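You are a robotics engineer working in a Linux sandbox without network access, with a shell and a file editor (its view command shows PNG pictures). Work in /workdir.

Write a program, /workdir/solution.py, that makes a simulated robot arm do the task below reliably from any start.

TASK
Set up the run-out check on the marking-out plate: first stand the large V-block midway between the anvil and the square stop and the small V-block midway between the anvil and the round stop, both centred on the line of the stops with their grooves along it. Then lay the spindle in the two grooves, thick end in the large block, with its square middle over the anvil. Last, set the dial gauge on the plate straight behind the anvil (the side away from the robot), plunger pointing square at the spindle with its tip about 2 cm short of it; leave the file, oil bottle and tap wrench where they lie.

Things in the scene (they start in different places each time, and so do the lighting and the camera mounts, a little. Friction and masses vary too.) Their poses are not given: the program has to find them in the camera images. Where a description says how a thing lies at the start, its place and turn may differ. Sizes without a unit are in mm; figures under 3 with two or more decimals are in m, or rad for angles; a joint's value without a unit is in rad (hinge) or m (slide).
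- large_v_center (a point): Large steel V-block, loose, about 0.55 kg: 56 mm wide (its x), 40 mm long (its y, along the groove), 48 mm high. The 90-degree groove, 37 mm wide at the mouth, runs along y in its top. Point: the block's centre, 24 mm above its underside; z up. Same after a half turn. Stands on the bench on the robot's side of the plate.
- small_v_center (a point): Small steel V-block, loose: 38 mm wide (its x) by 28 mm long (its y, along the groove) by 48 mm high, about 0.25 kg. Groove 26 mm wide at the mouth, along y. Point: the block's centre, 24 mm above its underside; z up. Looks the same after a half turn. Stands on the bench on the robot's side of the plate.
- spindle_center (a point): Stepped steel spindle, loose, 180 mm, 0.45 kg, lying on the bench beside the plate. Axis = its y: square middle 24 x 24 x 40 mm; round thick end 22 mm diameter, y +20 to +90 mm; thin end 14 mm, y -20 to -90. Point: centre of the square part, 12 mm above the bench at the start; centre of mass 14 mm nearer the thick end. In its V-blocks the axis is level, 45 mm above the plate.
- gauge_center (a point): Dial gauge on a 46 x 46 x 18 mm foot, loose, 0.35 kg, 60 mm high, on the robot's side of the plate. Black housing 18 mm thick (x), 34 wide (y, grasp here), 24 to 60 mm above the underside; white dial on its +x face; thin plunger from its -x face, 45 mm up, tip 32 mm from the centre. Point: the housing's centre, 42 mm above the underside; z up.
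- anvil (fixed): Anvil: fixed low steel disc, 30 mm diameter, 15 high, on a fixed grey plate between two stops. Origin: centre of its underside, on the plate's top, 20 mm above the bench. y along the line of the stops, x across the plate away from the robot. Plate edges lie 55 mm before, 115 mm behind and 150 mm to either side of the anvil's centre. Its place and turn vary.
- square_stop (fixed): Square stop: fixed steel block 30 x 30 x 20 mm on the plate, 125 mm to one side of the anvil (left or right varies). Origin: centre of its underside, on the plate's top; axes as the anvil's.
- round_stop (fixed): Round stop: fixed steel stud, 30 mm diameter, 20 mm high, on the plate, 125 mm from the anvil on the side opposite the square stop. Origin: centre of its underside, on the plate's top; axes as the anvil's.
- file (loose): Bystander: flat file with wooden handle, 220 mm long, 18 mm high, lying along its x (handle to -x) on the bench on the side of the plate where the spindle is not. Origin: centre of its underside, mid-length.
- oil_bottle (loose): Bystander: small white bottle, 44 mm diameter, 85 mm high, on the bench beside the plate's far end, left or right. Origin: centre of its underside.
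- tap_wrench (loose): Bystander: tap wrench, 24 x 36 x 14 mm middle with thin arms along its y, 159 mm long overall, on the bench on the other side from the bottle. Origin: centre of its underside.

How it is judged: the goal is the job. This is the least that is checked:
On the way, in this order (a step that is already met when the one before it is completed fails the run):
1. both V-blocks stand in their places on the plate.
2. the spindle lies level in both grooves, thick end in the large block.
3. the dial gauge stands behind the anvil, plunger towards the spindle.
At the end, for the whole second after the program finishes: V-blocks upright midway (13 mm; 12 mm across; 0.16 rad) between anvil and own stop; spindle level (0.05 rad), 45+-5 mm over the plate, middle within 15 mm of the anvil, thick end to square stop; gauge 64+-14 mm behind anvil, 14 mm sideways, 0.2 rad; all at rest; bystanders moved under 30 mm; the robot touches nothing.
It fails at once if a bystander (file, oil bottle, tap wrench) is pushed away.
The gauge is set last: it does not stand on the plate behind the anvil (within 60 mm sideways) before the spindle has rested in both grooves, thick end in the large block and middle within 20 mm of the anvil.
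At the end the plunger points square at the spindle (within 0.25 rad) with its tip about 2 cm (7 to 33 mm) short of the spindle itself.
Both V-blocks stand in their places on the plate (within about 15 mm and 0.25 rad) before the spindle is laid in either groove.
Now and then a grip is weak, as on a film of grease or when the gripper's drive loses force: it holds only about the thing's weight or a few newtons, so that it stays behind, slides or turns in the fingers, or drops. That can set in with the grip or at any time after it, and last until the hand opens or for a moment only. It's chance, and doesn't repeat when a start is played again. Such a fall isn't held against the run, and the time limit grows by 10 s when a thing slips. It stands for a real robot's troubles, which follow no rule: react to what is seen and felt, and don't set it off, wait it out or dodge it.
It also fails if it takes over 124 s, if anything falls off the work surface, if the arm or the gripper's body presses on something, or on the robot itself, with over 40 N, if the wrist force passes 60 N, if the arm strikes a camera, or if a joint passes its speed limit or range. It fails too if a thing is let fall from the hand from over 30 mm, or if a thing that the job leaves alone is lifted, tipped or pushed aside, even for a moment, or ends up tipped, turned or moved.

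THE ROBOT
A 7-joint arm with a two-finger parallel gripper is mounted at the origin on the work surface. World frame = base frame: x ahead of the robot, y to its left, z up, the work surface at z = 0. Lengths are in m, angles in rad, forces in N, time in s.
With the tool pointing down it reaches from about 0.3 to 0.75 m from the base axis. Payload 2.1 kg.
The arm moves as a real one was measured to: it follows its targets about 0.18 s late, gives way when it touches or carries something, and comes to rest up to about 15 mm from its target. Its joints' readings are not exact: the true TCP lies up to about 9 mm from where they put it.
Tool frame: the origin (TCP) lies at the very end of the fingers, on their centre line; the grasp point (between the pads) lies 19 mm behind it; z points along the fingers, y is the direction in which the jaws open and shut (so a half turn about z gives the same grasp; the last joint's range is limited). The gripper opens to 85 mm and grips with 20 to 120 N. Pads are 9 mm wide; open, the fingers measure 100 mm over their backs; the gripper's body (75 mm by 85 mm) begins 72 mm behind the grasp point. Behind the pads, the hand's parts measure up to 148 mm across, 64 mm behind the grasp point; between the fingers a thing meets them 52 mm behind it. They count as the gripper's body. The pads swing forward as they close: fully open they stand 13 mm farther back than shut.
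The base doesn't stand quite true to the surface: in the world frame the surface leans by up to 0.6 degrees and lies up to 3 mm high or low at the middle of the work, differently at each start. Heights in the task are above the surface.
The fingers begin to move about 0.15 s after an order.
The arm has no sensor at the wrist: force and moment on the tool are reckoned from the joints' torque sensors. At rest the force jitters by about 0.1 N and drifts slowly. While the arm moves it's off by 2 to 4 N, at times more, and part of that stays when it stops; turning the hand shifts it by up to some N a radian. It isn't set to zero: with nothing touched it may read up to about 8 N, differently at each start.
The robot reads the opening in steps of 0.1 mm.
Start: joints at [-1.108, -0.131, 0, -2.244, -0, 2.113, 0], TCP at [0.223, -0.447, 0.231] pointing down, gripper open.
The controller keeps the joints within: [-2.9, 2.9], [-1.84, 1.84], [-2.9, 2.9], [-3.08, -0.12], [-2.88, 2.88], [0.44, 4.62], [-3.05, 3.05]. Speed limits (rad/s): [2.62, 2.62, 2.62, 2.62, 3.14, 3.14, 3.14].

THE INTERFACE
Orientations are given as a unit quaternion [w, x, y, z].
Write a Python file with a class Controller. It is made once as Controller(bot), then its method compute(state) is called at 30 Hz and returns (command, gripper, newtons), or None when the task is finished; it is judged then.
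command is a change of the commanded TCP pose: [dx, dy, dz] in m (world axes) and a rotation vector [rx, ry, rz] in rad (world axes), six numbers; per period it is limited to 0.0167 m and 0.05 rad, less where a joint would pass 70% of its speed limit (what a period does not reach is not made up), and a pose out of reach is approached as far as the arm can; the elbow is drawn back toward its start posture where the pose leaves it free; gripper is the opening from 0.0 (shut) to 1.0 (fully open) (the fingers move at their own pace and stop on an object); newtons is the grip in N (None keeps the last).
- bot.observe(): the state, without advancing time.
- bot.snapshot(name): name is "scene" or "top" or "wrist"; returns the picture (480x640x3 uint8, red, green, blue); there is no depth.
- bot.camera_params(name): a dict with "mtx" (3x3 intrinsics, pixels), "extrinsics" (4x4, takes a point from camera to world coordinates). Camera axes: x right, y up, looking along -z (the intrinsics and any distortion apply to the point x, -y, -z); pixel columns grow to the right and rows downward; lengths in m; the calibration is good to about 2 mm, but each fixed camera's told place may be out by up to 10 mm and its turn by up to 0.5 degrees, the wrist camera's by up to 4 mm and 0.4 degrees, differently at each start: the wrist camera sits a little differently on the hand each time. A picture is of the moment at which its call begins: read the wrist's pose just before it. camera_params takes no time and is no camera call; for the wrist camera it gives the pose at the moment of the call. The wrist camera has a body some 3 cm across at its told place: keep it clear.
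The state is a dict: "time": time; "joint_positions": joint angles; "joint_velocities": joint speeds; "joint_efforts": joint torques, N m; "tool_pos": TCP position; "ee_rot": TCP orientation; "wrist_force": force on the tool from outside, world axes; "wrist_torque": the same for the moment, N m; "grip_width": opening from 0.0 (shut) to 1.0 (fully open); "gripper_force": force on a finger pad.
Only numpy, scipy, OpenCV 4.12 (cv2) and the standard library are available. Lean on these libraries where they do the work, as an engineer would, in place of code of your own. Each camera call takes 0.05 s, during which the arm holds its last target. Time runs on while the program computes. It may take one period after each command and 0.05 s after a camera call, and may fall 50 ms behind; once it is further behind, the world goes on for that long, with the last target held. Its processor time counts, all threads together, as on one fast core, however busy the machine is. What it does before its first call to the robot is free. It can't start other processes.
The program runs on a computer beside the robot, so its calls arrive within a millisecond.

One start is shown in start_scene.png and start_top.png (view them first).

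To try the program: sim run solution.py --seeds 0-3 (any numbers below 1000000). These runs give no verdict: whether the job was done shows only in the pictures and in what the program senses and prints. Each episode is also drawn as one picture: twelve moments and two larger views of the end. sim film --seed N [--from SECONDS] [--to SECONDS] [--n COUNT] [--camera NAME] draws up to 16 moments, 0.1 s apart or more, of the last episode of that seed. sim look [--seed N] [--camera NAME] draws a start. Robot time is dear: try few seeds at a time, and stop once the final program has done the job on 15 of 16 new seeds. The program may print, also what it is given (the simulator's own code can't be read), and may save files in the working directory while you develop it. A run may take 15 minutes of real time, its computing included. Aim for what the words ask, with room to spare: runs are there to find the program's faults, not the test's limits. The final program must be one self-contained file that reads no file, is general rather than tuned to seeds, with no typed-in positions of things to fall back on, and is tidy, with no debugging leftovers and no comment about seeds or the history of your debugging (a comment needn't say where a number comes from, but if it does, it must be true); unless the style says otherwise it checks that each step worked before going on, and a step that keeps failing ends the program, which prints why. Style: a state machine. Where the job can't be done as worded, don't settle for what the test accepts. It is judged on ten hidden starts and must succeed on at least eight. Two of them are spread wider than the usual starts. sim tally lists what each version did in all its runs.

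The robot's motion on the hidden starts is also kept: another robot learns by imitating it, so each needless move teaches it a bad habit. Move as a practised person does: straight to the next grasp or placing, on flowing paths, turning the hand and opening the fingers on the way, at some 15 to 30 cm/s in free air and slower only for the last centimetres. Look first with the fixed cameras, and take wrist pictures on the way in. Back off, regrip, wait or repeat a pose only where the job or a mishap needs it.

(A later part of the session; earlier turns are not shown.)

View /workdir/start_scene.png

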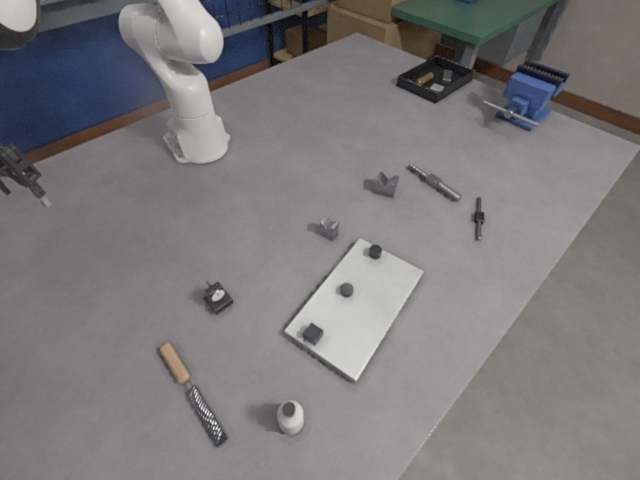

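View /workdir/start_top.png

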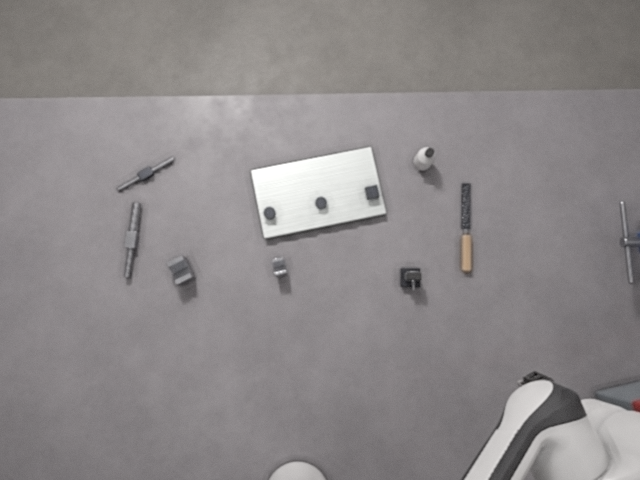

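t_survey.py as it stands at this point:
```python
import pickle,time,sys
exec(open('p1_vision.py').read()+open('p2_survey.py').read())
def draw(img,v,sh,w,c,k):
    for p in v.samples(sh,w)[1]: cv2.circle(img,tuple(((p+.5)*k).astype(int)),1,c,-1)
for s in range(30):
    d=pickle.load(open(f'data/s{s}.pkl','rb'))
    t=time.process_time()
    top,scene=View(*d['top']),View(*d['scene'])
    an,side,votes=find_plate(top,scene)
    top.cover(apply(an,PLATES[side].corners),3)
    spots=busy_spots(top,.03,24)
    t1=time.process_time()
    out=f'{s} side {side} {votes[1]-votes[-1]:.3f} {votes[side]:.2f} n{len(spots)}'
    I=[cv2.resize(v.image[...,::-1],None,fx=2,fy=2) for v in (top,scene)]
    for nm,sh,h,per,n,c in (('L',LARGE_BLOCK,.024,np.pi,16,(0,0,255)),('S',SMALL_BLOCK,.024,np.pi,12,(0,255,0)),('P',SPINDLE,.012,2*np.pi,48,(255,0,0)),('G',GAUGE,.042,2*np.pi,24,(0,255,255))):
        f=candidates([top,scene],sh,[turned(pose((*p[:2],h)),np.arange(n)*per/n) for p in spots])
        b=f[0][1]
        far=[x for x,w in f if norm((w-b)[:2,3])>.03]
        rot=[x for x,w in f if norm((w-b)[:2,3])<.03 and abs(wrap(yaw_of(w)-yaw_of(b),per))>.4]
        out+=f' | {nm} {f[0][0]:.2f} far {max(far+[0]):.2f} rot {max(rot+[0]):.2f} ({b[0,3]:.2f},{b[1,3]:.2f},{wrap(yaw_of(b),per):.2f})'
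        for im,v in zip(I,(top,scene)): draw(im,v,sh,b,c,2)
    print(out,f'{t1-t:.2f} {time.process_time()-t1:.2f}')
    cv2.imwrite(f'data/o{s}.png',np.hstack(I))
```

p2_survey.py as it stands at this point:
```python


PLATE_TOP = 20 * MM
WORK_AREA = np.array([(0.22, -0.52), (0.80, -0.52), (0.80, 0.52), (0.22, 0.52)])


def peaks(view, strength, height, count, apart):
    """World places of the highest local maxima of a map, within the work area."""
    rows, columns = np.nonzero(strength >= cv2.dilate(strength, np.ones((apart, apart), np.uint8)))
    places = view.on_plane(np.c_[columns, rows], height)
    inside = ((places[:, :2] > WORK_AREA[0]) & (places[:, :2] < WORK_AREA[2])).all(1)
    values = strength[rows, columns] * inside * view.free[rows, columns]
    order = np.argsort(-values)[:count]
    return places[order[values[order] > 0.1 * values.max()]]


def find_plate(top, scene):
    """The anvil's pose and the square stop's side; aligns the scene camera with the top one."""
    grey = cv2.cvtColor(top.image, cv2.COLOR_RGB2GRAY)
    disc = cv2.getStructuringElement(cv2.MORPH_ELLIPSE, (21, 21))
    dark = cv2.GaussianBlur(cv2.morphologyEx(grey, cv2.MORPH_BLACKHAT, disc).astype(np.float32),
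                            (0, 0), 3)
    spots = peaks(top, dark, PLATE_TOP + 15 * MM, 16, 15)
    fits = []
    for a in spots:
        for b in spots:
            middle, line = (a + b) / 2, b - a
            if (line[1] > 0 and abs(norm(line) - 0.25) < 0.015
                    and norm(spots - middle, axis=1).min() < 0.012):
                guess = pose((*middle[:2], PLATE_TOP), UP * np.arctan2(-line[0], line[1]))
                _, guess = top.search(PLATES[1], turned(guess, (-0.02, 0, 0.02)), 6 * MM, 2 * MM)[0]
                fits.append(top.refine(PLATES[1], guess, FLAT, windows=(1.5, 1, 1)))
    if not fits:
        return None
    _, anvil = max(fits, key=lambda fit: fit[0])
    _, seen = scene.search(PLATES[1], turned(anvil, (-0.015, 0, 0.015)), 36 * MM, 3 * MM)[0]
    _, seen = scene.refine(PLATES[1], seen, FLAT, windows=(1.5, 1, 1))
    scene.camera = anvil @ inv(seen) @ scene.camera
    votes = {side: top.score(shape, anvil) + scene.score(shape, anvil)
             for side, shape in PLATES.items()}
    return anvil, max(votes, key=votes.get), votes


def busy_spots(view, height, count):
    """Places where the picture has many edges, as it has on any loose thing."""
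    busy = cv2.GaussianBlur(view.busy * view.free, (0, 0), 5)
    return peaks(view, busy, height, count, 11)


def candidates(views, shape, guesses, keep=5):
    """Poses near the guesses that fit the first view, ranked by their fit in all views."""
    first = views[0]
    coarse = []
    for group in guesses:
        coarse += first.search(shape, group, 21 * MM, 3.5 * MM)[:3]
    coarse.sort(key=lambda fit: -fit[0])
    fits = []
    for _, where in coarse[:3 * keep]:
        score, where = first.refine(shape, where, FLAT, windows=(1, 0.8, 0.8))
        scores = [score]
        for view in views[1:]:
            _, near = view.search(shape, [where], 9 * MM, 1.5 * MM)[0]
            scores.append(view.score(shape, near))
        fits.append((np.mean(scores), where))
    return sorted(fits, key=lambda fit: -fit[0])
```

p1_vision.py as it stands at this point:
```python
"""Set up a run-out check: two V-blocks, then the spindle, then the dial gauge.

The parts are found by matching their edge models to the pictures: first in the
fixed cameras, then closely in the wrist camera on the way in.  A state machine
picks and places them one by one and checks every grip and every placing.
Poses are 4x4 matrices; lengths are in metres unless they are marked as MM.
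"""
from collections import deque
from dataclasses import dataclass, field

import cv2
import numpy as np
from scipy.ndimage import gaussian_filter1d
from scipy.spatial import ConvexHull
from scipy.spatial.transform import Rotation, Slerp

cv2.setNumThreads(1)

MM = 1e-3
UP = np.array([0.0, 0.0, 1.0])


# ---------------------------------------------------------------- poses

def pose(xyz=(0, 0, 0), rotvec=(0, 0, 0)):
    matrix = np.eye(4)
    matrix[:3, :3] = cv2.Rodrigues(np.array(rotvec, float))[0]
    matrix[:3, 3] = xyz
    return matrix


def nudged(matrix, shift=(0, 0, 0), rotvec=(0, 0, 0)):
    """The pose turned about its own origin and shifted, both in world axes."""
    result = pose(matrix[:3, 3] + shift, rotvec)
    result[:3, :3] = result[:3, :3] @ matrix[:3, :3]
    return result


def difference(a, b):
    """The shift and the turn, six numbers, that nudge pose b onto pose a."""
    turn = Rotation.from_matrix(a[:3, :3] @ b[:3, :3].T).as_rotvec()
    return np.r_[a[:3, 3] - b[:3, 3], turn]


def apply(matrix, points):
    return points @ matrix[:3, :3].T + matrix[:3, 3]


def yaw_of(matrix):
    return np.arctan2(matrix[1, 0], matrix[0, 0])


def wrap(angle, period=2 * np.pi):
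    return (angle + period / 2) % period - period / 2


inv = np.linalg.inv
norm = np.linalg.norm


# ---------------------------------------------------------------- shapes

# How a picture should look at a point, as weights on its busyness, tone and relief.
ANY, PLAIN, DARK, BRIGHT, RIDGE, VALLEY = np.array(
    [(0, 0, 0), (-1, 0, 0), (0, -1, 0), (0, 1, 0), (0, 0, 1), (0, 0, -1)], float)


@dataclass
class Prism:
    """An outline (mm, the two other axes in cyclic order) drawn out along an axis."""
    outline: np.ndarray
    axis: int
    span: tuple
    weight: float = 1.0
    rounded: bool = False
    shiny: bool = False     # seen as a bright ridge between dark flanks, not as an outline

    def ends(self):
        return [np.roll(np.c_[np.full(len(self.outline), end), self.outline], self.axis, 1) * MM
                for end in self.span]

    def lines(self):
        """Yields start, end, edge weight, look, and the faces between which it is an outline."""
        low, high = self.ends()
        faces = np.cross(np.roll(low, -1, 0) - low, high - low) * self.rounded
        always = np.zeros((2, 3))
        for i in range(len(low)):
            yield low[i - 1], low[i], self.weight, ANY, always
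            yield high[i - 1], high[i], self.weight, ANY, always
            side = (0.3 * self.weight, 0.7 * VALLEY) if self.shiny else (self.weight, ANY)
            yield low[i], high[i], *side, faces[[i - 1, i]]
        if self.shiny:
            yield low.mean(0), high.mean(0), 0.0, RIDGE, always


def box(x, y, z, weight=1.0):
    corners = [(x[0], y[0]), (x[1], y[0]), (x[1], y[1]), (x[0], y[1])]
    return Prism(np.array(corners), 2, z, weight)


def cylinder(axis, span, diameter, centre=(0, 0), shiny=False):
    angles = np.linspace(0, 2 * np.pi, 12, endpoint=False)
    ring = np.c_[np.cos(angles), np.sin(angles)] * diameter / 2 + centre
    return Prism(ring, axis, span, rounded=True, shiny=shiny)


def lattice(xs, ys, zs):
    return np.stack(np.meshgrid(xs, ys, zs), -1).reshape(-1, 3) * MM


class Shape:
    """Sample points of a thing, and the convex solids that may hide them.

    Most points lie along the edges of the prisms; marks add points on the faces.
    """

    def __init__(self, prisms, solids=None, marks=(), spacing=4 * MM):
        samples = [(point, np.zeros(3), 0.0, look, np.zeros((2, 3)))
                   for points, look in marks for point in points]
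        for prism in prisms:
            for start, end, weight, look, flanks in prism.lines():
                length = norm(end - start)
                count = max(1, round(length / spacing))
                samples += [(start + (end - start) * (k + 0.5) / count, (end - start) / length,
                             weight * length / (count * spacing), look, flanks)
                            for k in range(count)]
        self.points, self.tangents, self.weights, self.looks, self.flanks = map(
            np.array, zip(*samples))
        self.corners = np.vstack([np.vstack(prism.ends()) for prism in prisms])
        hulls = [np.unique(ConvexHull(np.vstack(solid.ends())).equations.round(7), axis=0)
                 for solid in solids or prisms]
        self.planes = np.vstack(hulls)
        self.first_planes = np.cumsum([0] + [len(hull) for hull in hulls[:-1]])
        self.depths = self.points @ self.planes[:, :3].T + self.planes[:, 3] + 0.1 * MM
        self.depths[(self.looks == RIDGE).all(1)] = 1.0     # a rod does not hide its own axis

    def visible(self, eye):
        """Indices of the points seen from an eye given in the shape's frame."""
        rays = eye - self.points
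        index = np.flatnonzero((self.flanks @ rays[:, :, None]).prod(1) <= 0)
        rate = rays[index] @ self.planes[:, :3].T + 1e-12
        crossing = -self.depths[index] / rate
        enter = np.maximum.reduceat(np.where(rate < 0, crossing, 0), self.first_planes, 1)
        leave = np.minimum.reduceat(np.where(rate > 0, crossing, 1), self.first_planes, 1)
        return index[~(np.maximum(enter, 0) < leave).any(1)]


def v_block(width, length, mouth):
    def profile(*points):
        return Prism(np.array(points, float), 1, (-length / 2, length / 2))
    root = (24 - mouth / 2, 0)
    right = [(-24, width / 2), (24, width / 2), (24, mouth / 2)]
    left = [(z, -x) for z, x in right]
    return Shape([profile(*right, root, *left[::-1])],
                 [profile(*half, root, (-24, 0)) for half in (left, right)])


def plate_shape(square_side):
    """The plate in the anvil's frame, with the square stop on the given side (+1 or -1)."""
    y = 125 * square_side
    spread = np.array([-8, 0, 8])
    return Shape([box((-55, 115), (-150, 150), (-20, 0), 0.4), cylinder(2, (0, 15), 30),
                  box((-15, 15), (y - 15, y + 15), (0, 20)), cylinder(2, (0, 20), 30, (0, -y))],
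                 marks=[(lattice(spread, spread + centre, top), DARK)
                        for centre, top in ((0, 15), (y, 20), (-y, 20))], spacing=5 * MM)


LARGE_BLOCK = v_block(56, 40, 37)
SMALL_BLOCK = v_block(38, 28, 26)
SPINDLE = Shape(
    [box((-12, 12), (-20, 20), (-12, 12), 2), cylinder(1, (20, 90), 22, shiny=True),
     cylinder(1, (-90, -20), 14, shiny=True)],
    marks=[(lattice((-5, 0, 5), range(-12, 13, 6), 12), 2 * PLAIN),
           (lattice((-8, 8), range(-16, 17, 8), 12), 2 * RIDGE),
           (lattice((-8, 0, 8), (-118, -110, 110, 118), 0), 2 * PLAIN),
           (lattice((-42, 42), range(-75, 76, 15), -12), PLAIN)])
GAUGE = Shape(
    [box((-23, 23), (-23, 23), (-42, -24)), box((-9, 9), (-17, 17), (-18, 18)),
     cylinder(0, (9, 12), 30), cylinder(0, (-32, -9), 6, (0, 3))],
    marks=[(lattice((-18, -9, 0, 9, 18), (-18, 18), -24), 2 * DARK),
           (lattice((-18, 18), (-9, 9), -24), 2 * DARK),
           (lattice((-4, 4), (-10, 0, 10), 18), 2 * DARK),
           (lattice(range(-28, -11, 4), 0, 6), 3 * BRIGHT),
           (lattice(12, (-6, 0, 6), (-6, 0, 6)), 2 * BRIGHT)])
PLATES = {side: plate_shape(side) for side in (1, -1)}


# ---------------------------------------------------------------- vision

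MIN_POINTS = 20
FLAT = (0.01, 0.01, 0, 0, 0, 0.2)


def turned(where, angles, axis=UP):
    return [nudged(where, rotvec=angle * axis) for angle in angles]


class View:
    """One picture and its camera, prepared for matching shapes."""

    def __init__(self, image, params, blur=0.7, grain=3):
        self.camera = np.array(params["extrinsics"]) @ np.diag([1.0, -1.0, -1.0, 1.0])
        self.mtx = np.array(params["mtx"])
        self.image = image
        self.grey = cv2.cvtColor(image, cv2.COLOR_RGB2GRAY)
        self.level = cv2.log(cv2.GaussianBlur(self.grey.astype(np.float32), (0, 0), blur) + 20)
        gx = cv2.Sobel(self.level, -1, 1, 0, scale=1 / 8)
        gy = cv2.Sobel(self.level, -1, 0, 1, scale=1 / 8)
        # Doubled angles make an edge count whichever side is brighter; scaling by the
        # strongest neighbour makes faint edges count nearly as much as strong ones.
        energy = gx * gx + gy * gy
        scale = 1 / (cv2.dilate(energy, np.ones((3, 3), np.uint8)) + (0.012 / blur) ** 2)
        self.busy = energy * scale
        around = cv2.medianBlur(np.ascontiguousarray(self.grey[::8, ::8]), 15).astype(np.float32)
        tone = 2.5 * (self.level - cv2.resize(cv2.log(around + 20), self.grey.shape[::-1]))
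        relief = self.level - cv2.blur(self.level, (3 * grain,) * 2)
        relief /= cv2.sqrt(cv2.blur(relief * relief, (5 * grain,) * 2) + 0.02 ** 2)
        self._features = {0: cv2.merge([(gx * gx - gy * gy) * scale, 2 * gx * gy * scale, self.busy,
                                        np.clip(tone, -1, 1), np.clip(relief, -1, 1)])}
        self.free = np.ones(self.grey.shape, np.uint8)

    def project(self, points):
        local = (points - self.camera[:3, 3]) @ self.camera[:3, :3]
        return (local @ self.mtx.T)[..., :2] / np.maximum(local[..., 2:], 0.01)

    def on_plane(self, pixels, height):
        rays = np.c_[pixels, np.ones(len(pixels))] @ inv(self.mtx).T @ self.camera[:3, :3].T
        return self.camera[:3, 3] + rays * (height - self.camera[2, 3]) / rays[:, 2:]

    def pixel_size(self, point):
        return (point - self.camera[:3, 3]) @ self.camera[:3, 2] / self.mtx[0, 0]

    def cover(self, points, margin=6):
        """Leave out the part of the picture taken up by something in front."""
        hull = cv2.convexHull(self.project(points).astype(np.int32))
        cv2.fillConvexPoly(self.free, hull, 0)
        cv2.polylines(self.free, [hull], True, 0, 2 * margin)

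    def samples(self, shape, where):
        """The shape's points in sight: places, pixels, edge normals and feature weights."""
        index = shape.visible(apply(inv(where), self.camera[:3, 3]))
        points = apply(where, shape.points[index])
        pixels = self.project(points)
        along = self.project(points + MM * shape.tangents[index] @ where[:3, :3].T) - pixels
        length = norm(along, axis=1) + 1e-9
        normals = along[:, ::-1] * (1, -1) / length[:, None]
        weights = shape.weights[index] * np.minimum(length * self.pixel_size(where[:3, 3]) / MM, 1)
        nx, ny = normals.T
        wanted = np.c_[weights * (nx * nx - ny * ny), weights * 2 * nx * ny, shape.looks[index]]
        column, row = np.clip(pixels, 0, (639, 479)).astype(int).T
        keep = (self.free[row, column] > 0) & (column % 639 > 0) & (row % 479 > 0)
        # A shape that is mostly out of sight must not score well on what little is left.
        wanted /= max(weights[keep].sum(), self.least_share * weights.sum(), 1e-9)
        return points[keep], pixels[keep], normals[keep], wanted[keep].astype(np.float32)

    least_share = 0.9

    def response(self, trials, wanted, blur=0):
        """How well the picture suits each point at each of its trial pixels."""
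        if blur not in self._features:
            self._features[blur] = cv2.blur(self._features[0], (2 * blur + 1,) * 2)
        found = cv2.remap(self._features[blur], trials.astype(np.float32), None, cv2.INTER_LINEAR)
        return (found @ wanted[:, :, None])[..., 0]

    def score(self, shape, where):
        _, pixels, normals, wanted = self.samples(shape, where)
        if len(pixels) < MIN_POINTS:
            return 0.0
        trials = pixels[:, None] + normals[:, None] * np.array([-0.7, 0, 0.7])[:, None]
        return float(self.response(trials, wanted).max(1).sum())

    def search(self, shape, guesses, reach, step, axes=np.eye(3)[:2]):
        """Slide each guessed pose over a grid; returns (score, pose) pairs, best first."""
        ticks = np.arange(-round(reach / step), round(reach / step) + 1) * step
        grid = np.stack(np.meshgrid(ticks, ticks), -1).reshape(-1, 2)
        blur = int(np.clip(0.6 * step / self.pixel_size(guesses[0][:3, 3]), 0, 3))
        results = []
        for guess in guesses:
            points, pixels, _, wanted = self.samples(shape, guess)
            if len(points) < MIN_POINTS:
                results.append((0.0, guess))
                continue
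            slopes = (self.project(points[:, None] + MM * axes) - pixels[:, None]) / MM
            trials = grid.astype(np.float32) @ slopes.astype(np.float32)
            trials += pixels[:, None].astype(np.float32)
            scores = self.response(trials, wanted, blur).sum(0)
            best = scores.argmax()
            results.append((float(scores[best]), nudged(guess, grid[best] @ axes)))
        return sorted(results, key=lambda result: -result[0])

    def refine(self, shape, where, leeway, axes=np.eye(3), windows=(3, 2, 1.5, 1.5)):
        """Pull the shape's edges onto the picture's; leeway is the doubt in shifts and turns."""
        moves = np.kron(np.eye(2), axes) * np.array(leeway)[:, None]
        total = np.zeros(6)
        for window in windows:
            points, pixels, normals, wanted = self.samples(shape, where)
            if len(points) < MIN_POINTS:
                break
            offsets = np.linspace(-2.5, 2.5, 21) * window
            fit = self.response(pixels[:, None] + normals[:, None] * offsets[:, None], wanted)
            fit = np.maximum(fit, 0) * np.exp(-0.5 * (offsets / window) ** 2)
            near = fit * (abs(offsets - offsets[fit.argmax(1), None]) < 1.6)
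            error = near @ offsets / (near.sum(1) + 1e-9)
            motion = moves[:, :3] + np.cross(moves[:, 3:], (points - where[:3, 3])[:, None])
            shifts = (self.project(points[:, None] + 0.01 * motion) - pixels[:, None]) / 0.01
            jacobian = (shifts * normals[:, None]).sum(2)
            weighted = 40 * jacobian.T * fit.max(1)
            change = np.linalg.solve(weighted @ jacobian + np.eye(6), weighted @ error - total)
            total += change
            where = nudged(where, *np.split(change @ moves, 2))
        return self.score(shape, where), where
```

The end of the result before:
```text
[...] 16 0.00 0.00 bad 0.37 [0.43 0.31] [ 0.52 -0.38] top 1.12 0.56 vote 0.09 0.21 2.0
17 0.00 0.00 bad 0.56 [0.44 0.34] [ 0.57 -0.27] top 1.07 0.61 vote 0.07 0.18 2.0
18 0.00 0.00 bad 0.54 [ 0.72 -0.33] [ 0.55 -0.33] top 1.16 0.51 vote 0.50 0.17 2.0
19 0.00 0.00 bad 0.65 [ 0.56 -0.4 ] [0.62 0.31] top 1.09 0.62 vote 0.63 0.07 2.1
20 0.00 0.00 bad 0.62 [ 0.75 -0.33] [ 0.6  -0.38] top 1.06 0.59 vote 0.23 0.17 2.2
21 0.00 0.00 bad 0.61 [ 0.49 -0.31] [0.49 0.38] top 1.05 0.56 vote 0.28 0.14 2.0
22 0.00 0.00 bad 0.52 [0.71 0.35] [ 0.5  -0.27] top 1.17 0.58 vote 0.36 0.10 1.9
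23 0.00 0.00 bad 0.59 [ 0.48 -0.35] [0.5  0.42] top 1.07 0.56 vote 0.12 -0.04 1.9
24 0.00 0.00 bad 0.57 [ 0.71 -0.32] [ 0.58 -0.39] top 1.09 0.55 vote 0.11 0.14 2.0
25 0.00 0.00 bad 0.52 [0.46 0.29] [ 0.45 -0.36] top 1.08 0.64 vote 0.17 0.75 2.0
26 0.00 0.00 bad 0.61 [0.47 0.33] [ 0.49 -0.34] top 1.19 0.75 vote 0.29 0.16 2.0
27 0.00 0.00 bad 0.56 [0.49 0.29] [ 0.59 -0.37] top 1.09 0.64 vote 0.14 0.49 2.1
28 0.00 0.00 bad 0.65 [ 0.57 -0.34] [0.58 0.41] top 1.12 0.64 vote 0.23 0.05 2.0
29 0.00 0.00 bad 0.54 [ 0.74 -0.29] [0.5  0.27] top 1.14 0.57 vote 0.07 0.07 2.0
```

```bash
cd /workdir; python3 - <<'E'
s=open('p2_survey.py').read()
s=s.replace('''    grey = cv2.cvtColor(top.image, cv2.COLOR_RGB2GRAY)
''','').replace('morphologyEx(grey','morphologyEx(top.grey')
s=s[:s.index('def candidates')]+'''def rod_guesses(view, spot):
    """Spindle poses along the direction of the edges around a spot."""
    pixel = view.project(spot)
    column, row = pixel.astype(int)
    cos2, sin2 = view._features[0][max(row - 10, 0):row + 11, max(column - 10, 0):column + 11, :2].sum((0, 1))
    angle = np.arctan2(sin2, cos2) / 2
    normal = view.on_plane(np.array([pixel + (np.cos(angle), np.sin(angle))]), spot[2])[0] - spot
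    base = pose(spot, UP * np.arctan2(normal[1], normal[0]))
    return [guess for slide in (-0.07, -0.035, 0, 0.035, 0.07)
            for guess in turned(base @ pose((0, slide, 0)), (-0.08, 0, 0.08))]


def candidates(views, shape, guesses, keep=16):
    """Poses near the guesses that fit the first view, ranked by their fit in all views."""
    first = views[0]
    coarse = []
    for group in guesses:
        coarse += first.search(shape, group, 21 * MM, 3 * MM)[:4]
    coarse.sort(key=lambda fit: -fit[0])
    fits = []
    for _, where in coarse[:keep]:
        score, where = first.refine(shape, where, FLAT, windows=(1, 0.8, 0.8))
        scores = [score]
        for view in views[1:]:
            _, near = view.search(shape, [where], 9 * MM, 1.5 * MM)[0]
            scores.append(view.refine(shape, near, (0.003, 0.003, 0, 0, 0, 0.04), windows=(1, 0.8))[0])
        fits.append((np.mean(scores), where))
    return sorted(fits, key=lambda fit: -fit[0])
'''
open('p2_survey.py','w').write(s)
E
cat > t_survey.py <<'E'
import pickle,time,sys
exec(open('p1_vision.py').read()+open('p2_survey.py').read())
def draw(img,v,sh,w,c,k):
    for p in v.samples(sh,w)[1]: cv2.circle(img,tuple(((p+.5)*k).astype(int)),1,c,-1)
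for s in range(30):
    d=pickle.load(open(f'data/s{s}.pkl','rb'))
    t=time.process_time()
    top,scene=View(*d['top']),View(*d['scene'])
    an,side,votes=find_plate(top,scene)
    top.cover(apply(an,PLATES[side].corners),2)
    t1=time.process_time()
    out=f'{s} {votes[1]-votes[-1]:.2f}'
    I=[cv2.resize(v.image[...,::-1],None,fx=2,fy=2) for v in (top,scene)]
    for nm,sh,h,per,n,c in (('P',SPINDLE,.012,np.pi,48,(255,0,0)),('G',GAUGE,.042,2*np.pi,24,(0,255,255)),('L',LARGE_BLOCK,.024,np.pi,16,(0,0,255)),('S',SMALL_BLOCK,.024,np.pi,12,(0,255,0))):
        spots=busy_spots(top,.03,30)
        f=candidates([top,scene],sh,[rod_guesses(top,np.r_[p[:2],h]) if nm=='P' else turned(pose((*p[:2],h)),np.arange(n)*per/n) for p in spots])
        b=f[0][1]
        far=[x for x,w in f if norm((w-b)[:2,3])>.03]
        rot=[x for x,w in f if norm((w-b)[:2,3])<.03 and abs(wrap(yaw_of(w)-yaw_of(b),per))>.4]
        out+=f' | {nm} {f[0][0]:.2f} f{max(far+[0]):.2f} r{max(rot+[0]):.2f} ({b[0,3]:.2f},{b[1,3]:.2f},{wrap(yaw_of(b),per):.2f})'
        for im,v in zip(I,(top,scene)): draw(im,v,sh,b,c,2)
        top.cover(apply(b,sh.corners),1)
    print(out,f'{time.process_time()-t:.2f}')
    cv2.imwrite(f'data/o{s}.png',np.hstack(I))
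E
OMP_NUM_THREADS=1 python3 t_survey.py
```

```text
0 -0.15 | P 1.07 f0.58 r0.00 (0.57,-0.41,-1.45) | G 0.65 f0.56 r0.56 (0.38,-0.23,0.19) | L 0.54 f0.35 r0.28 (0.52,0.03,-0.40) | S 0.47 f0.26 r0.34 (0.38,0.20,0.31) 2.22
1 0.14 | P 0.80 f0.61 r0.00 (0.58,0.39,-1.39) | G 0.61 f0.60 r0.46 (0.52,0.10,-0.30) | L 0.54 f0.30 r0.29 (0.36,-0.24,0.22) | S 0.39 f0.33 r0.28 (0.37,0.22,0.27) 2.17
2 -0.16 | P 1.10 f0.59 r0.00 (0.62,-0.36,-1.35) | G 0.57 f0.48 r0.49 (0.42,0.19,-0.34) | L 0.51 f0.28 r0.28 (0.57,-0.13,0.20) | S 0.48 f0.31 r0.00 (0.45,0.11,-0.07) 2.13
3 -0.15 | P 0.77 f0.62 r0.00 (0.41,0.36,1.36) | G 0.68 f0.50 r0.44 (0.45,-0.01,-0.47) | L 0.54 f0.26 r0.31 (0.47,0.08,-0.90) | S 0.42 f0.30 r0.29 (0.50,-0.10,0.54) 1.98
4 0.17 | P 0.94 f0.60 r0.00 (0.58,0.23,-1.51) | G 0.66 f0.47 r0.45 (0.52,-0.05,-0.04) | L 0.50 f0.28 r0.28 (0.54,0.05,0.01) | S 0.50 f0.29 r0.31 (0.53,-0.14,0.25) 2.14
5 -0.13 | P 1.09 f0.50 r0.00 (0.51,-0.41,1.54) | G 0.61 f0.48 r0.39 (0.45,0.16,0.27) | L 0.34 f0.28 r0.26 (0.47,-0.07,-0.39) | S 0.48 f0.31 r0.31 (0.54,-0.14,-0.00) 2.19
6 -0.15 | P 0.89 f0.63 r0.00 (0.59,0.29,-1.29) | G 0.66 f0.52 r0.50 (0.51,0.06,-0.31) | L 0.57 f0.31 r0.00 (0.55,-0.25,-0.15) | S 0.47 f0.31 r0.28 (0.45,-0.08,0.05) 2.26
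7 0.15 | P 1.12 f0.41 r0.00 (0.54,-0.29,1.36) | G 0.68 f0.46 r0.50 (0.35,0.26,0.06) | L 0.54 f0.30 r0.00 (0.40,0.12,0.08) | S 0.50 f0.28 r0.33 (0.42,-0.15,-0.06) 2.03
8 -0.15 | P 1.05 f0.56 r0.00 (0.52,-0.33,1.45) | G 0.68 f0.49 r0.47 (0.44,0.25,0.06) | L 0.50 f0.32 r0.26 (0.48,-0.22,0.40) | S 0.44 f0.37 r0.23 (0.47,-0.00,-0.57) 2.10
9 -0.14 | P 1.07 f0.58 r0.00 (0.52,-0.28,-1.36) | G 0.69 f0.57 r0.34 (0.46,-0.12,0.34) | L 0.58 f0.33 r0.29 (0.53,-0.04,-0.18) | S 0.43 f0.41 r0.00 (0.52,0.15,0.48) 2.07
10 0.15 | P 0.82 f0.51 r0.00 (0.49,0.39,-1.53) | G 0.49 f0.47 r0.48 (0.44,0.22,-0.08) | L 0.51 f0.30 r0.28 (0.47,0.11,0.37) | S 0.49 f0.28 r0.29 (0.41,-0.19,-0.09) 2.05
11 0.15 | P 1.10 f0.57 r0.00 (0.49,-0.38,-1.27) | G 0.70 f0.40 r0.59 (0.43,0.05,0.32) | L 0.43 f0.28 r0.24 (0.39,0.20,0.59) | S 0.44 f0.30 r0.25 (0.46,-0.05,-0.03) 2.11
12 0.16 | P 0.94 f0.41 r0.00 (0.55,0.30,1.35) | G 0.72 f0.42 r0.49 (0.43,0.09,-0.05) | L 0.49 f0.25 r0.00 (0.44,0.22,0.52) | S 0.47 f0.29 r0.25 (0.49,-0.24,-0.79) 1.98
13 0.17 | P 1.11 f0.55 r0.00 (0.48,-0.34,-1.56) | G 0.53 f0.52 r0.00 (0.41,0.27,0.26) | L 0.55 f0.28 r0.28 (0.49,-0.06,-0.36) | S 0.48 f0.28 r0.30 (0.42,-0.12,0.21) 1.98
14 0.14 | P 0.89 f0.56 r0.00 (0.57,0.39,-1.37) | G 0.66 f0.44 r0.52 (0.51,0.23,-0.31) | L 0.54 f0.30 r0.00 (0.51,-0.20,0.12) | S 0.50 f0.36 r0.33 (0.51,-0.01,-0.23) 1.96
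15 0.17 | P 1.16 f0.45 r0.00 (0.58,-0.29,1.39) | G 0.65 f0.46 r0.38 (0.54,-0.18,-0.25) | L 0.50 f0.31 r0.29 (0.53,-0.02,0.13) | S 0.44 f0.27 r0.27 (0.48,0.24,0.31) 2.03
16 0.16 | P 1.01 f0.44 r0.00 (0.52,-0.38,-1.34) | G 0.70 f0.53 r0.44 (0.46,0.02,0.19) | L 0.55 f0.25 r0.29 (0.47,-0.18,0.22) | S 0.43 f0.27 r0.29 (0.43,0.20,0.24) 2.09
17 0.17 | P 1.06 f0.47 r0.00 (0.57,-0.27,1.39) | G 0.58 f0.44 r0.54 (0.41,0.04,-0.25) | L 0.29 f0.28 r0.27 (0.43,-0.15,-1.56) | S 0.30 f0.27 r0.27 (0.71,0.36,-1.29) 2.15
18 0.17 | P 1.11 f0.56 r0.00 (0.55,-0.33,-1.34) | G 0.66 f0.45 r0.50 (0.50,-0.14,0.06) | L 0.47 f0.27 r0.00 (0.47,0.11,0.18) | S 0.43 f0.36 r0.00 (0.41,0.19,0.21) 1.98
19 0.18 | P 0.90 f0.56 r0.00 (0.62,0.31,-1.32) | G 0.70 f0.43 r0.51 (0.53,0.10,-0.05) | L 0.53 f0.27 r0.28 (0.44,0.17,-0.63) | S 0.46 f0.29 r0.30 (0.47,-0.15,0.37) 1.91
20 -0.15 | P 1.10 f0.64 r0.00 (0.60,-0.38,-1.47) | G 0.44 f0.43 r0.42 (0.52,-0.04,-0.50) | L 0.34 f0.29 r0.26 (0.54,-0.17,0.39) | S 0.42 f0.36 r0.00 (0.35,0.22,0.51) 2.11
21 -0.12 | P 0.85 f0.40 r0.00 (0.49,0.38,1.56) | G 0.64 f0.43 r0.47 (0.44,0.07,-0.04) | L 0.52 f0.26 r0.26 (0.42,0.28,0.14) | S 0.47 f0.31 r0.34 (0.43,-0.03,-0.00) 1.97
22 0.16 | P 1.11 f0.54 r0.00 (0.50,-0.27,-1.42) | G 0.70 f0.41 r0.43 (0.43,-0.15,0.28) | L 0.48 f0.27 r0.23 (0.43,0.23,0.42) | S 0.53 f0.31 r0.30 (0.44,-0.03,-0.17) 1.93
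23 0.16 | P 0.88 f0.55 r0.00 (0.50,0.42,-1.33) | G 0.68 f0.53 r0.43 (0.45,0.22,0.03) | L 0.58 f0.27 r0.32 (0.47,-0.04,-0.69) | S 0.45 f0.34 r0.30 (0.38,-0.25,0.51) 1.98
24 -0.13 | P 1.14 f0.57 r0.00 (0.58,-0.39,1.46) | G 0.74 f0.42 r0.53 (0.45,-0.24,-0.02) | L 0.38 f0.28 r0.24 (0.49,-0.03,0.39) | S 0.47 f0.28 r0.24 (0.46,0.12,-0.72) 1.98
25 -0.12 | P 1.10 f0.51 r0.00 (0.45,-0.36,-1.37) | G 0.67 f0.49 r0.35 (0.46,-0.21,-0.27) | L 0.54 f0.31 r0.00 (0.47,0.10,-0.24) | S 0.44 f0.29 r0.00 (0.54,0.17,0.27) 1.92
26 0.15 | P 1.16 f0.59 r0.00 (0.49,-0.34,-1.48) | G 0.65 f0.52 r0.37 (0.43,0.04,0.04) | L 0.55 f0.26 r0.28 (0.45,-0.14,-0.42) | S 0.45 f0.35 r0.00 (0.44,0.23,0.21) 2.00
27 0.14 | P 1.10 f0.55 r0.00 (0.59,-0.37,1.27) | G 0.66 f0.45 r0.30 (0.44,0.00,0.49) | L 0.49 f0.32 r0.27 (0.50,0.18,0.33) | S 0.52 f0.27 r0.31 (0.47,-0.24,0.04) 1.98
28 0.17 | P 0.91 f0.53 r0.00 (0.58,0.41,1.47) | G 0.71 f0.55 r0.56 (0.49,0.27,0.48) | L 0.57 f0.35 r0.29 (0.51,0.04,-0.57) | S 0.52 f0.35 r0.22 (0.51,-0.12,-0.09) 2.08
29 0.17 | P 0.89 f0.63 r0.00 (0.50,0.27,1.28) | G 0.72 f0.44 r0.38 (0.40,-0.21,-0.23) | L 0.54 f0.25 r0.28 (0.43,0.05,0.12) | S 0.42 f0.25 r0.30 (0.44,-0.05,0.50) 1.97
```

```bash
cd /workdir; python3 - <<'E'
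import cv2,numpy as np
o=[]
import pickle
exec(open('p1_vision.py').read()+open('p2_survey.py').read())
for s,p in ((5,(.47,-.07,.024)),(24,(.49,-.03,.024)),(10,(.44,.22,.04)),(13,(.41,.27,.04)),(20,(.54,-.17,.04)),(1,(.37,.22,.024))):
    d=pickle.load(open(f'data/s{s}.pkl','rb'));im=cv2.imread(f'data/o{s}.png');c=[]
    for k,n in enumerate(('top','scene')):
        v=View(*d[n]);x,y=v.project(np.array(p)).astype(int)
        c+=[cv2.resize(v.image[y-32:y+32,x-32:x+32,::-1],(320,320),interpolation=cv2.INTER_CUBIC),cv2.resize(im[2*y-64:2*y+64,1280*k+2*x-64:1280*k+2*x+64],(320,320))]
    o.append(np.vstack(c))
cv2.imwrite('m.png',np.hstack(o))
E
```

View /workdir/m.png

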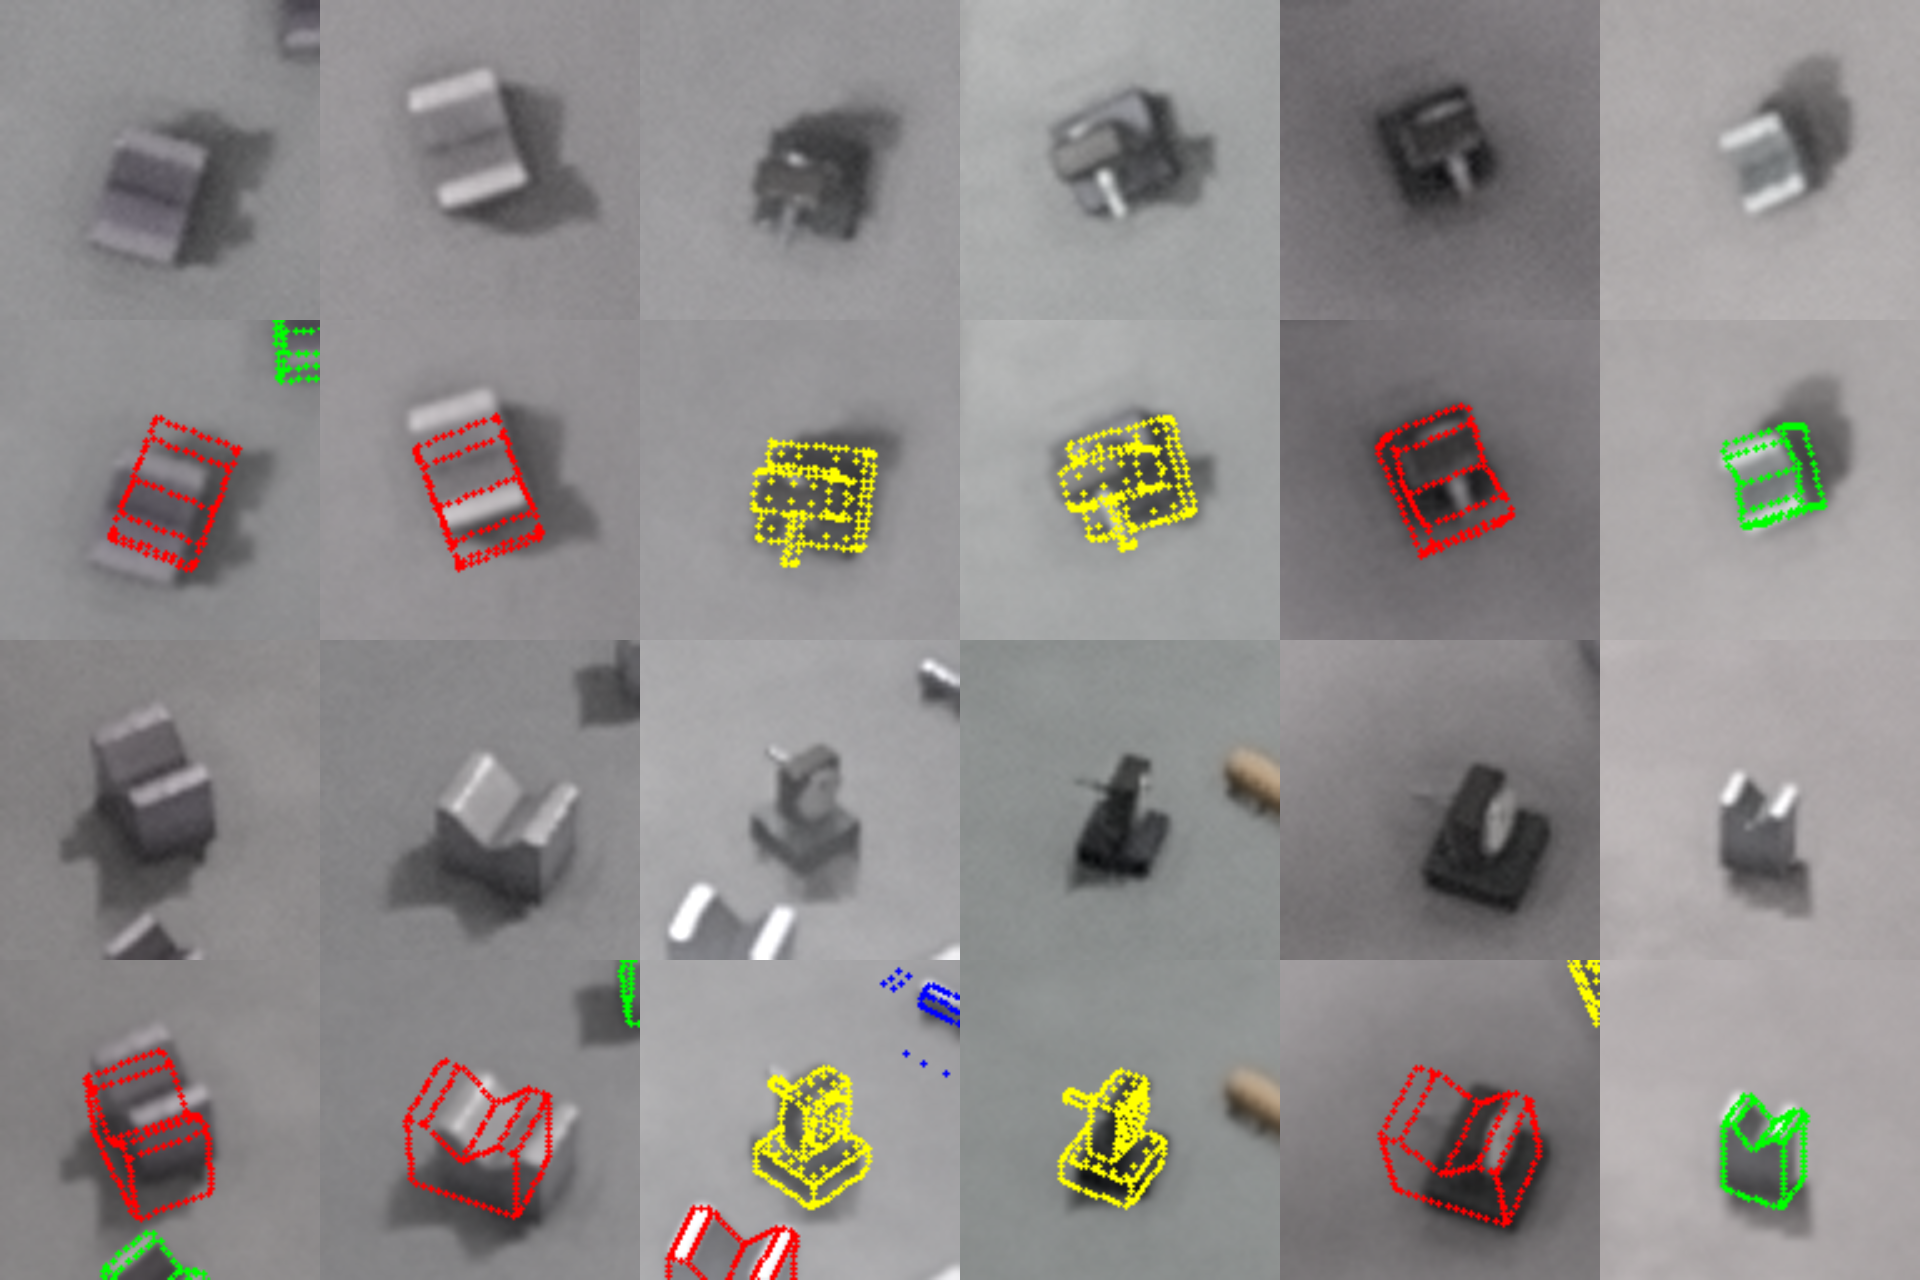

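```bash
cd /workdir; python3 - <<'E'
s=open('p1_vision.py').read()
s=s.replace('''    return Shape([profile(*right, root, *left[::-1])],
                 [profile(*half, root, (-24, 0)) for half in (left, right)])''','''    land, along = (width + mouth) / 4, np.linspace(-0.35, 0.35, 6) * length
    return Shape([profile(*right, root, *left[::-1])],
                 [profile(*half, root, (-24, 0)) for half in (left, right)],
                 marks=[(lattice((-land, land), along, 24), length / 40 * RIDGE)])''')
s=s.replace("tone = 2.5 *","tone = 1.8 *")
s=s.replace("self.depths[(self.looks == RIDGE).all(1)] = 1.0     # a rod does not hide its own axis","""on_axis = (self.weights == 0) & self.tangents.any(1)
        self.depths[on_axis] = 1.0      # a rod does not hide its own axis""")
s=s.replace("def search(self, shape, guesses, reach, step, axes=np.eye(3)[:2]):","def search(self, shape, guesses, reach, step, axes=np.eye(3)[:2], stride=1):")
s=s.replace('''            slopes = (self''','''            points, pixels, wanted = points[::stride], pixels[::stride], wanted[::stride] * stride
            slopes = (self''')
open('p1_vision.py','w').write(s)
s=open('p2_survey.py').read()
s=s.replace("(0, 0), 5)\n    return peaks(view, busy, height, count, 11)","(0, 0), 7)\n    return peaks(view, busy, height, count, 15)")
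s=s.replace("first.search(shape, group, 21 * MM, 3 * MM)[:4]","first.search(shape, group, 30 * MM, 3 * MM, stride=2)[:4]")
open('p2_survey.py','w').write(s)
s=open('t_survey.py').read()
s=s.replace("        top.cover(apply(b","        if nm=='P': top.cover(apply(b").replace(".03,30)",".03,20)")
open('t_survey.py','w').write(s)
E
OMP_NUM_THREADS=1 python3 t_survey.py
```

```text
0 -0.15 | P 1.08 f0.58 r0.00 (0.57,-0.41,-1.43) | G 0.65 f0.51 r0.56 (0.39,-0.23,0.19) | L 0.64 f0.32 r0.26 (0.52,0.03,-0.40) | S 0.57 f0.40 r0.00 (0.39,0.20,0.43) 1.50
1 0.14 | P 0.80 f0.61 r0.00 (0.58,0.39,-1.39) | G 0.60 f0.46 r0.47 (0.52,0.10,-0.31) | L 0.71 f0.30 r0.00 (0.36,-0.23,0.22) | S 0.53 f0.40 r0.22 (0.37,0.21,0.41) 1.48
2 -0.16 | P 1.10 f0.59 r0.00 (0.62,-0.36,-1.35) | G 0.57 f0.46 r0.50 (0.42,0.19,-0.34) | L 0.61 f0.30 r0.32 (0.57,-0.13,0.20) | S 0.57 f0.37 r0.00 (0.45,0.11,-0.19) 1.47
3 -0.15 | P 0.77 f0.62 r0.00 (0.41,0.36,1.36) | G 0.67 f0.50 r0.25 (0.45,-0.01,-0.48) | L 0.58 f0.33 r0.00 (0.47,0.08,-0.90) | S 0.50 f0.38 r0.27 (0.50,-0.10,0.54) 1.44
4 0.17 | P 0.94 f0.60 r0.00 (0.58,0.23,-1.51) | G 0.66 f0.44 r0.44 (0.52,-0.05,-0.05) | L 0.59 f0.33 r0.00 (0.54,0.05,0.03) | S 0.59 f0.39 r0.30 (0.53,-0.14,0.24) 1.45
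5 -0.13 | P 1.10 f0.34 r0.00 (0.51,-0.41,1.54) | G 0.59 f0.54 r0.00 (0.45,0.16,0.27) | L 0.64 f0.33 r0.25 (0.46,-0.06,-0.37) | S 0.58 f0.41 r0.00 (0.54,-0.14,-0.00) 1.50
6 -0.15 | P 0.89 f0.60 r0.00 (0.59,0.29,-1.29) | G 0.66 f0.48 r0.51 (0.51,0.06,-0.30) | L 0.68 f0.34 r0.00 (0.55,-0.25,-0.16) | S 0.58 f0.39 r0.00 (0.45,-0.08,0.04) 1.60
7 0.15 | P 1.12 f0.40 r0.00 (0.54,-0.29,1.34) | G 0.66 f0.42 r0.43 (0.35,0.26,0.05) | L 0.57 f0.32 r0.00 (0.40,0.11,0.06) | S 0.58 f0.35 r0.00 (0.42,-0.15,-0.05) 1.50
8 -0.15 | P 1.06 f0.40 r0.00 (0.52,-0.33,1.45) | G 0.67 f0.45 r0.45 (0.44,0.25,0.06) | L 0.61 f0.36 r0.00 (0.48,-0.22,0.40) | S 0.52 f0.40 r0.00 (0.47,-0.00,-0.69) 1.55
9 -0.14 | P 1.07 f0.35 r0.00 (0.52,-0.28,-1.36) | G 0.68 f0.47 r0.51 (0.46,-0.12,0.34) | L 0.69 f0.28 r0.29 (0.53,-0.04,-0.11) | S 0.56 f0.46 r0.00 (0.52,0.16,0.47) 1.54
10 0.15 | P 0.82 f0.57 r0.00 (0.49,0.39,-1.54) | G 0.47 f0.44 r0.43 (0.43,0.22,-0.05) | L 0.62 f0.31 r0.28 (0.47,0.11,0.37) | S 0.60 f0.34 r0.00 (0.41,-0.19,-0.08) 1.47
11 0.15 | P 1.09 f0.57 r0.00 (0.49,-0.38,-1.26) | G 0.70 f0.38 r0.62 (0.43,0.05,0.32) | L 0.51 f0.33 r0.00 (0.39,0.20,0.60) | S 0.54 f0.38 r0.22 (0.45,-0.05,-0.17) 1.44
12 0.16 | P 0.95 f0.16 r0.00 (0.55,0.30,1.37) | G 0.71 f0.39 r0.49 (0.43,0.09,-0.05) | L 0.55 f0.33 r0.00 (0.44,0.22,0.52) | S 0.55 f0.33 r0.00 (0.49,-0.24,-0.79) 1.43
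13 0.17 | P 1.10 f0.55 r0.00 (0.48,-0.34,-1.53) | G 0.54 f0.50 r0.38 (0.42,0.28,0.48) | L 0.65 f0.27 r0.31 (0.49,-0.06,-0.36) | S 0.58 f0.44 r0.28 (0.42,-0.12,0.22) 1.47
14 0.14 | P 0.89 f0.11 r0.00 (0.57,0.39,-1.37) | G 0.64 f0.41 r0.50 (0.51,0.23,-0.29) | L 0.59 f0.33 r0.00 (0.51,-0.20,0.04) | S 0.54 f0.41 r0.00 (0.51,-0.01,-0.22) 1.50
15 0.17 | P 1.16 f0.47 r0.00 (0.58,-0.29,1.41) | G 0.65 f0.43 r0.33 (0.54,-0.19,-0.23) | L 0.62 f0.34 r0.00 (0.53,-0.02,0.13) | S 0.46 f0.38 r0.00 (0.48,0.24,0.30) 1.62
16 0.16 | P 1.01 f0.21 r0.00 (0.52,-0.38,-1.34) | G 0.71 f0.51 r0.55 (0.46,0.02,0.18) | L 0.65 f0.36 r0.31 (0.47,-0.18,0.22) | S 0.48 f0.42 r0.00 (0.43,0.20,0.23) 1.57
17 0.17 | P 1.06 f0.40 r0.00 (0.57,-0.27,1.39) | G 0.54 f0.54 r0.50 (0.41,0.04,-0.25) | L 0.67 f0.33 r0.19 (0.41,0.04,-0.21) | S 0.57 f0.43 r0.16 (0.42,-0.14,-0.03) 1.52
18 0.17 | P 1.11 f0.56 r0.00 (0.55,-0.33,-1.34) | G 0.65 f0.41 r0.50 (0.50,-0.14,0.07) | L 0.54 f0.31 r0.00 (0.47,0.11,0.15) | S 0.48 f0.43 r0.00 (0.41,0.19,0.22) 1.56
19 0.18 | P 0.90 f0.25 r0.00 (0.62,0.31,-1.33) | G 0.68 f0.41 r0.43 (0.53,0.10,-0.05) | L 0.62 f0.31 r0.00 (0.45,0.16,-0.62) | S 0.53 f0.43 r0.33 (0.47,-0.15,0.36) 1.51
20 -0.15 | P 1.09 f0.46 r0.00 (0.60,-0.38,-1.51) | G 0.69 f0.46 r0.37 (0.55,-0.17,0.33) | L 0.58 f0.36 r0.00 (0.53,-0.04,-0.32) | S 0.48 f0.43 r0.00 (0.35,0.22,0.51) 1.55
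21 -0.12 | P 0.85 f0.35 r0.00 (0.49,0.38,1.55) | G 0.63 f0.39 r0.47 (0.44,0.07,-0.04) | L 0.53 f0.32 r0.00 (0.42,0.28,0.14) | S 0.57 f0.30 r0.00 (0.43,-0.03,-0.01) 1.54
22 0.16 | P 1.11 f0.55 r0.00 (0.50,-0.27,-1.43) | G 0.67 f0.39 r0.49 (0.43,-0.15,0.28) | L 0.51 f0.31 r0.25 (0.43,0.23,0.42) | S 0.62 f0.39 r0.28 (0.44,-0.03,-0.17) 1.58
23 0.16 | P 0.88 f0.54 r0.00 (0.50,0.42,-1.32) | G 0.67 f0.52 r0.37 (0.45,0.22,0.03) | L 0.65 f0.39 r0.00 (0.47,-0.04,-0.74) | S 0.49 f0.42 r0.00 (0.38,-0.25,0.50) 1.56
24 -0.13 | P 1.14 f0.57 r0.00 (0.58,-0.39,1.46) | G 0.72 f0.42 r0.53 (0.45,-0.24,-0.01) | L 0.62 f0.32 r0.30 (0.50,-0.02,0.36) | S 0.57 f0.34 r0.31 (0.46,0.12,-0.72) 1.56
25 -0.12 | P 1.10 f0.46 r0.00 (0.45,-0.36,-1.36) | G 0.68 f0.47 r0.35 (0.46,-0.21,-0.23) | L 0.59 f0.37 r0.00 (0.47,0.10,-0.24) | S 0.49 f0.41 r0.00 (0.54,0.17,0.42) 1.65
26 0.15 | P 1.16 f0.54 r0.00 (0.49,-0.34,-1.48) | G 0.65 f0.50 r0.41 (0.43,0.04,0.04) | L 0.65 f0.31 r0.00 (0.45,-0.14,-0.42) | S 0.51 f0.41 r0.00 (0.44,0.23,0.21) 1.57
27 0.14 | P 1.10 f0.53 r0.00 (0.58,-0.37,1.27) | G 0.70 f0.43 r0.29 (0.44,0.00,0.46) | L 0.58 f0.29 r0.00 (0.50,0.18,0.33) | S 0.59 f0.36 r0.00 (0.47,-0.24,0.03) 1.66
28 0.17 | P 0.91 f0.59 r0.00 (0.58,0.41,1.46) | G 0.67 f0.53 r0.44 (0.49,0.27,0.48) | L 0.63 f0.34 r0.31 (0.51,0.03,-0.57) | S 0.61 f0.45 r0.00 (0.51,-0.12,-0.08) 1.45
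29 0.17 | P 0.88 f0.55 r0.00 (0.50,0.27,1.25) | G 0.71 f0.42 r0.43 (0.40,-0.21,-0.25) | L 0.63 f0.31 r0.26 (0.43,0.05,0.07) | S 0.51 f0.45 r0.00 (0.45,-0.05,0.50) 1.47
```

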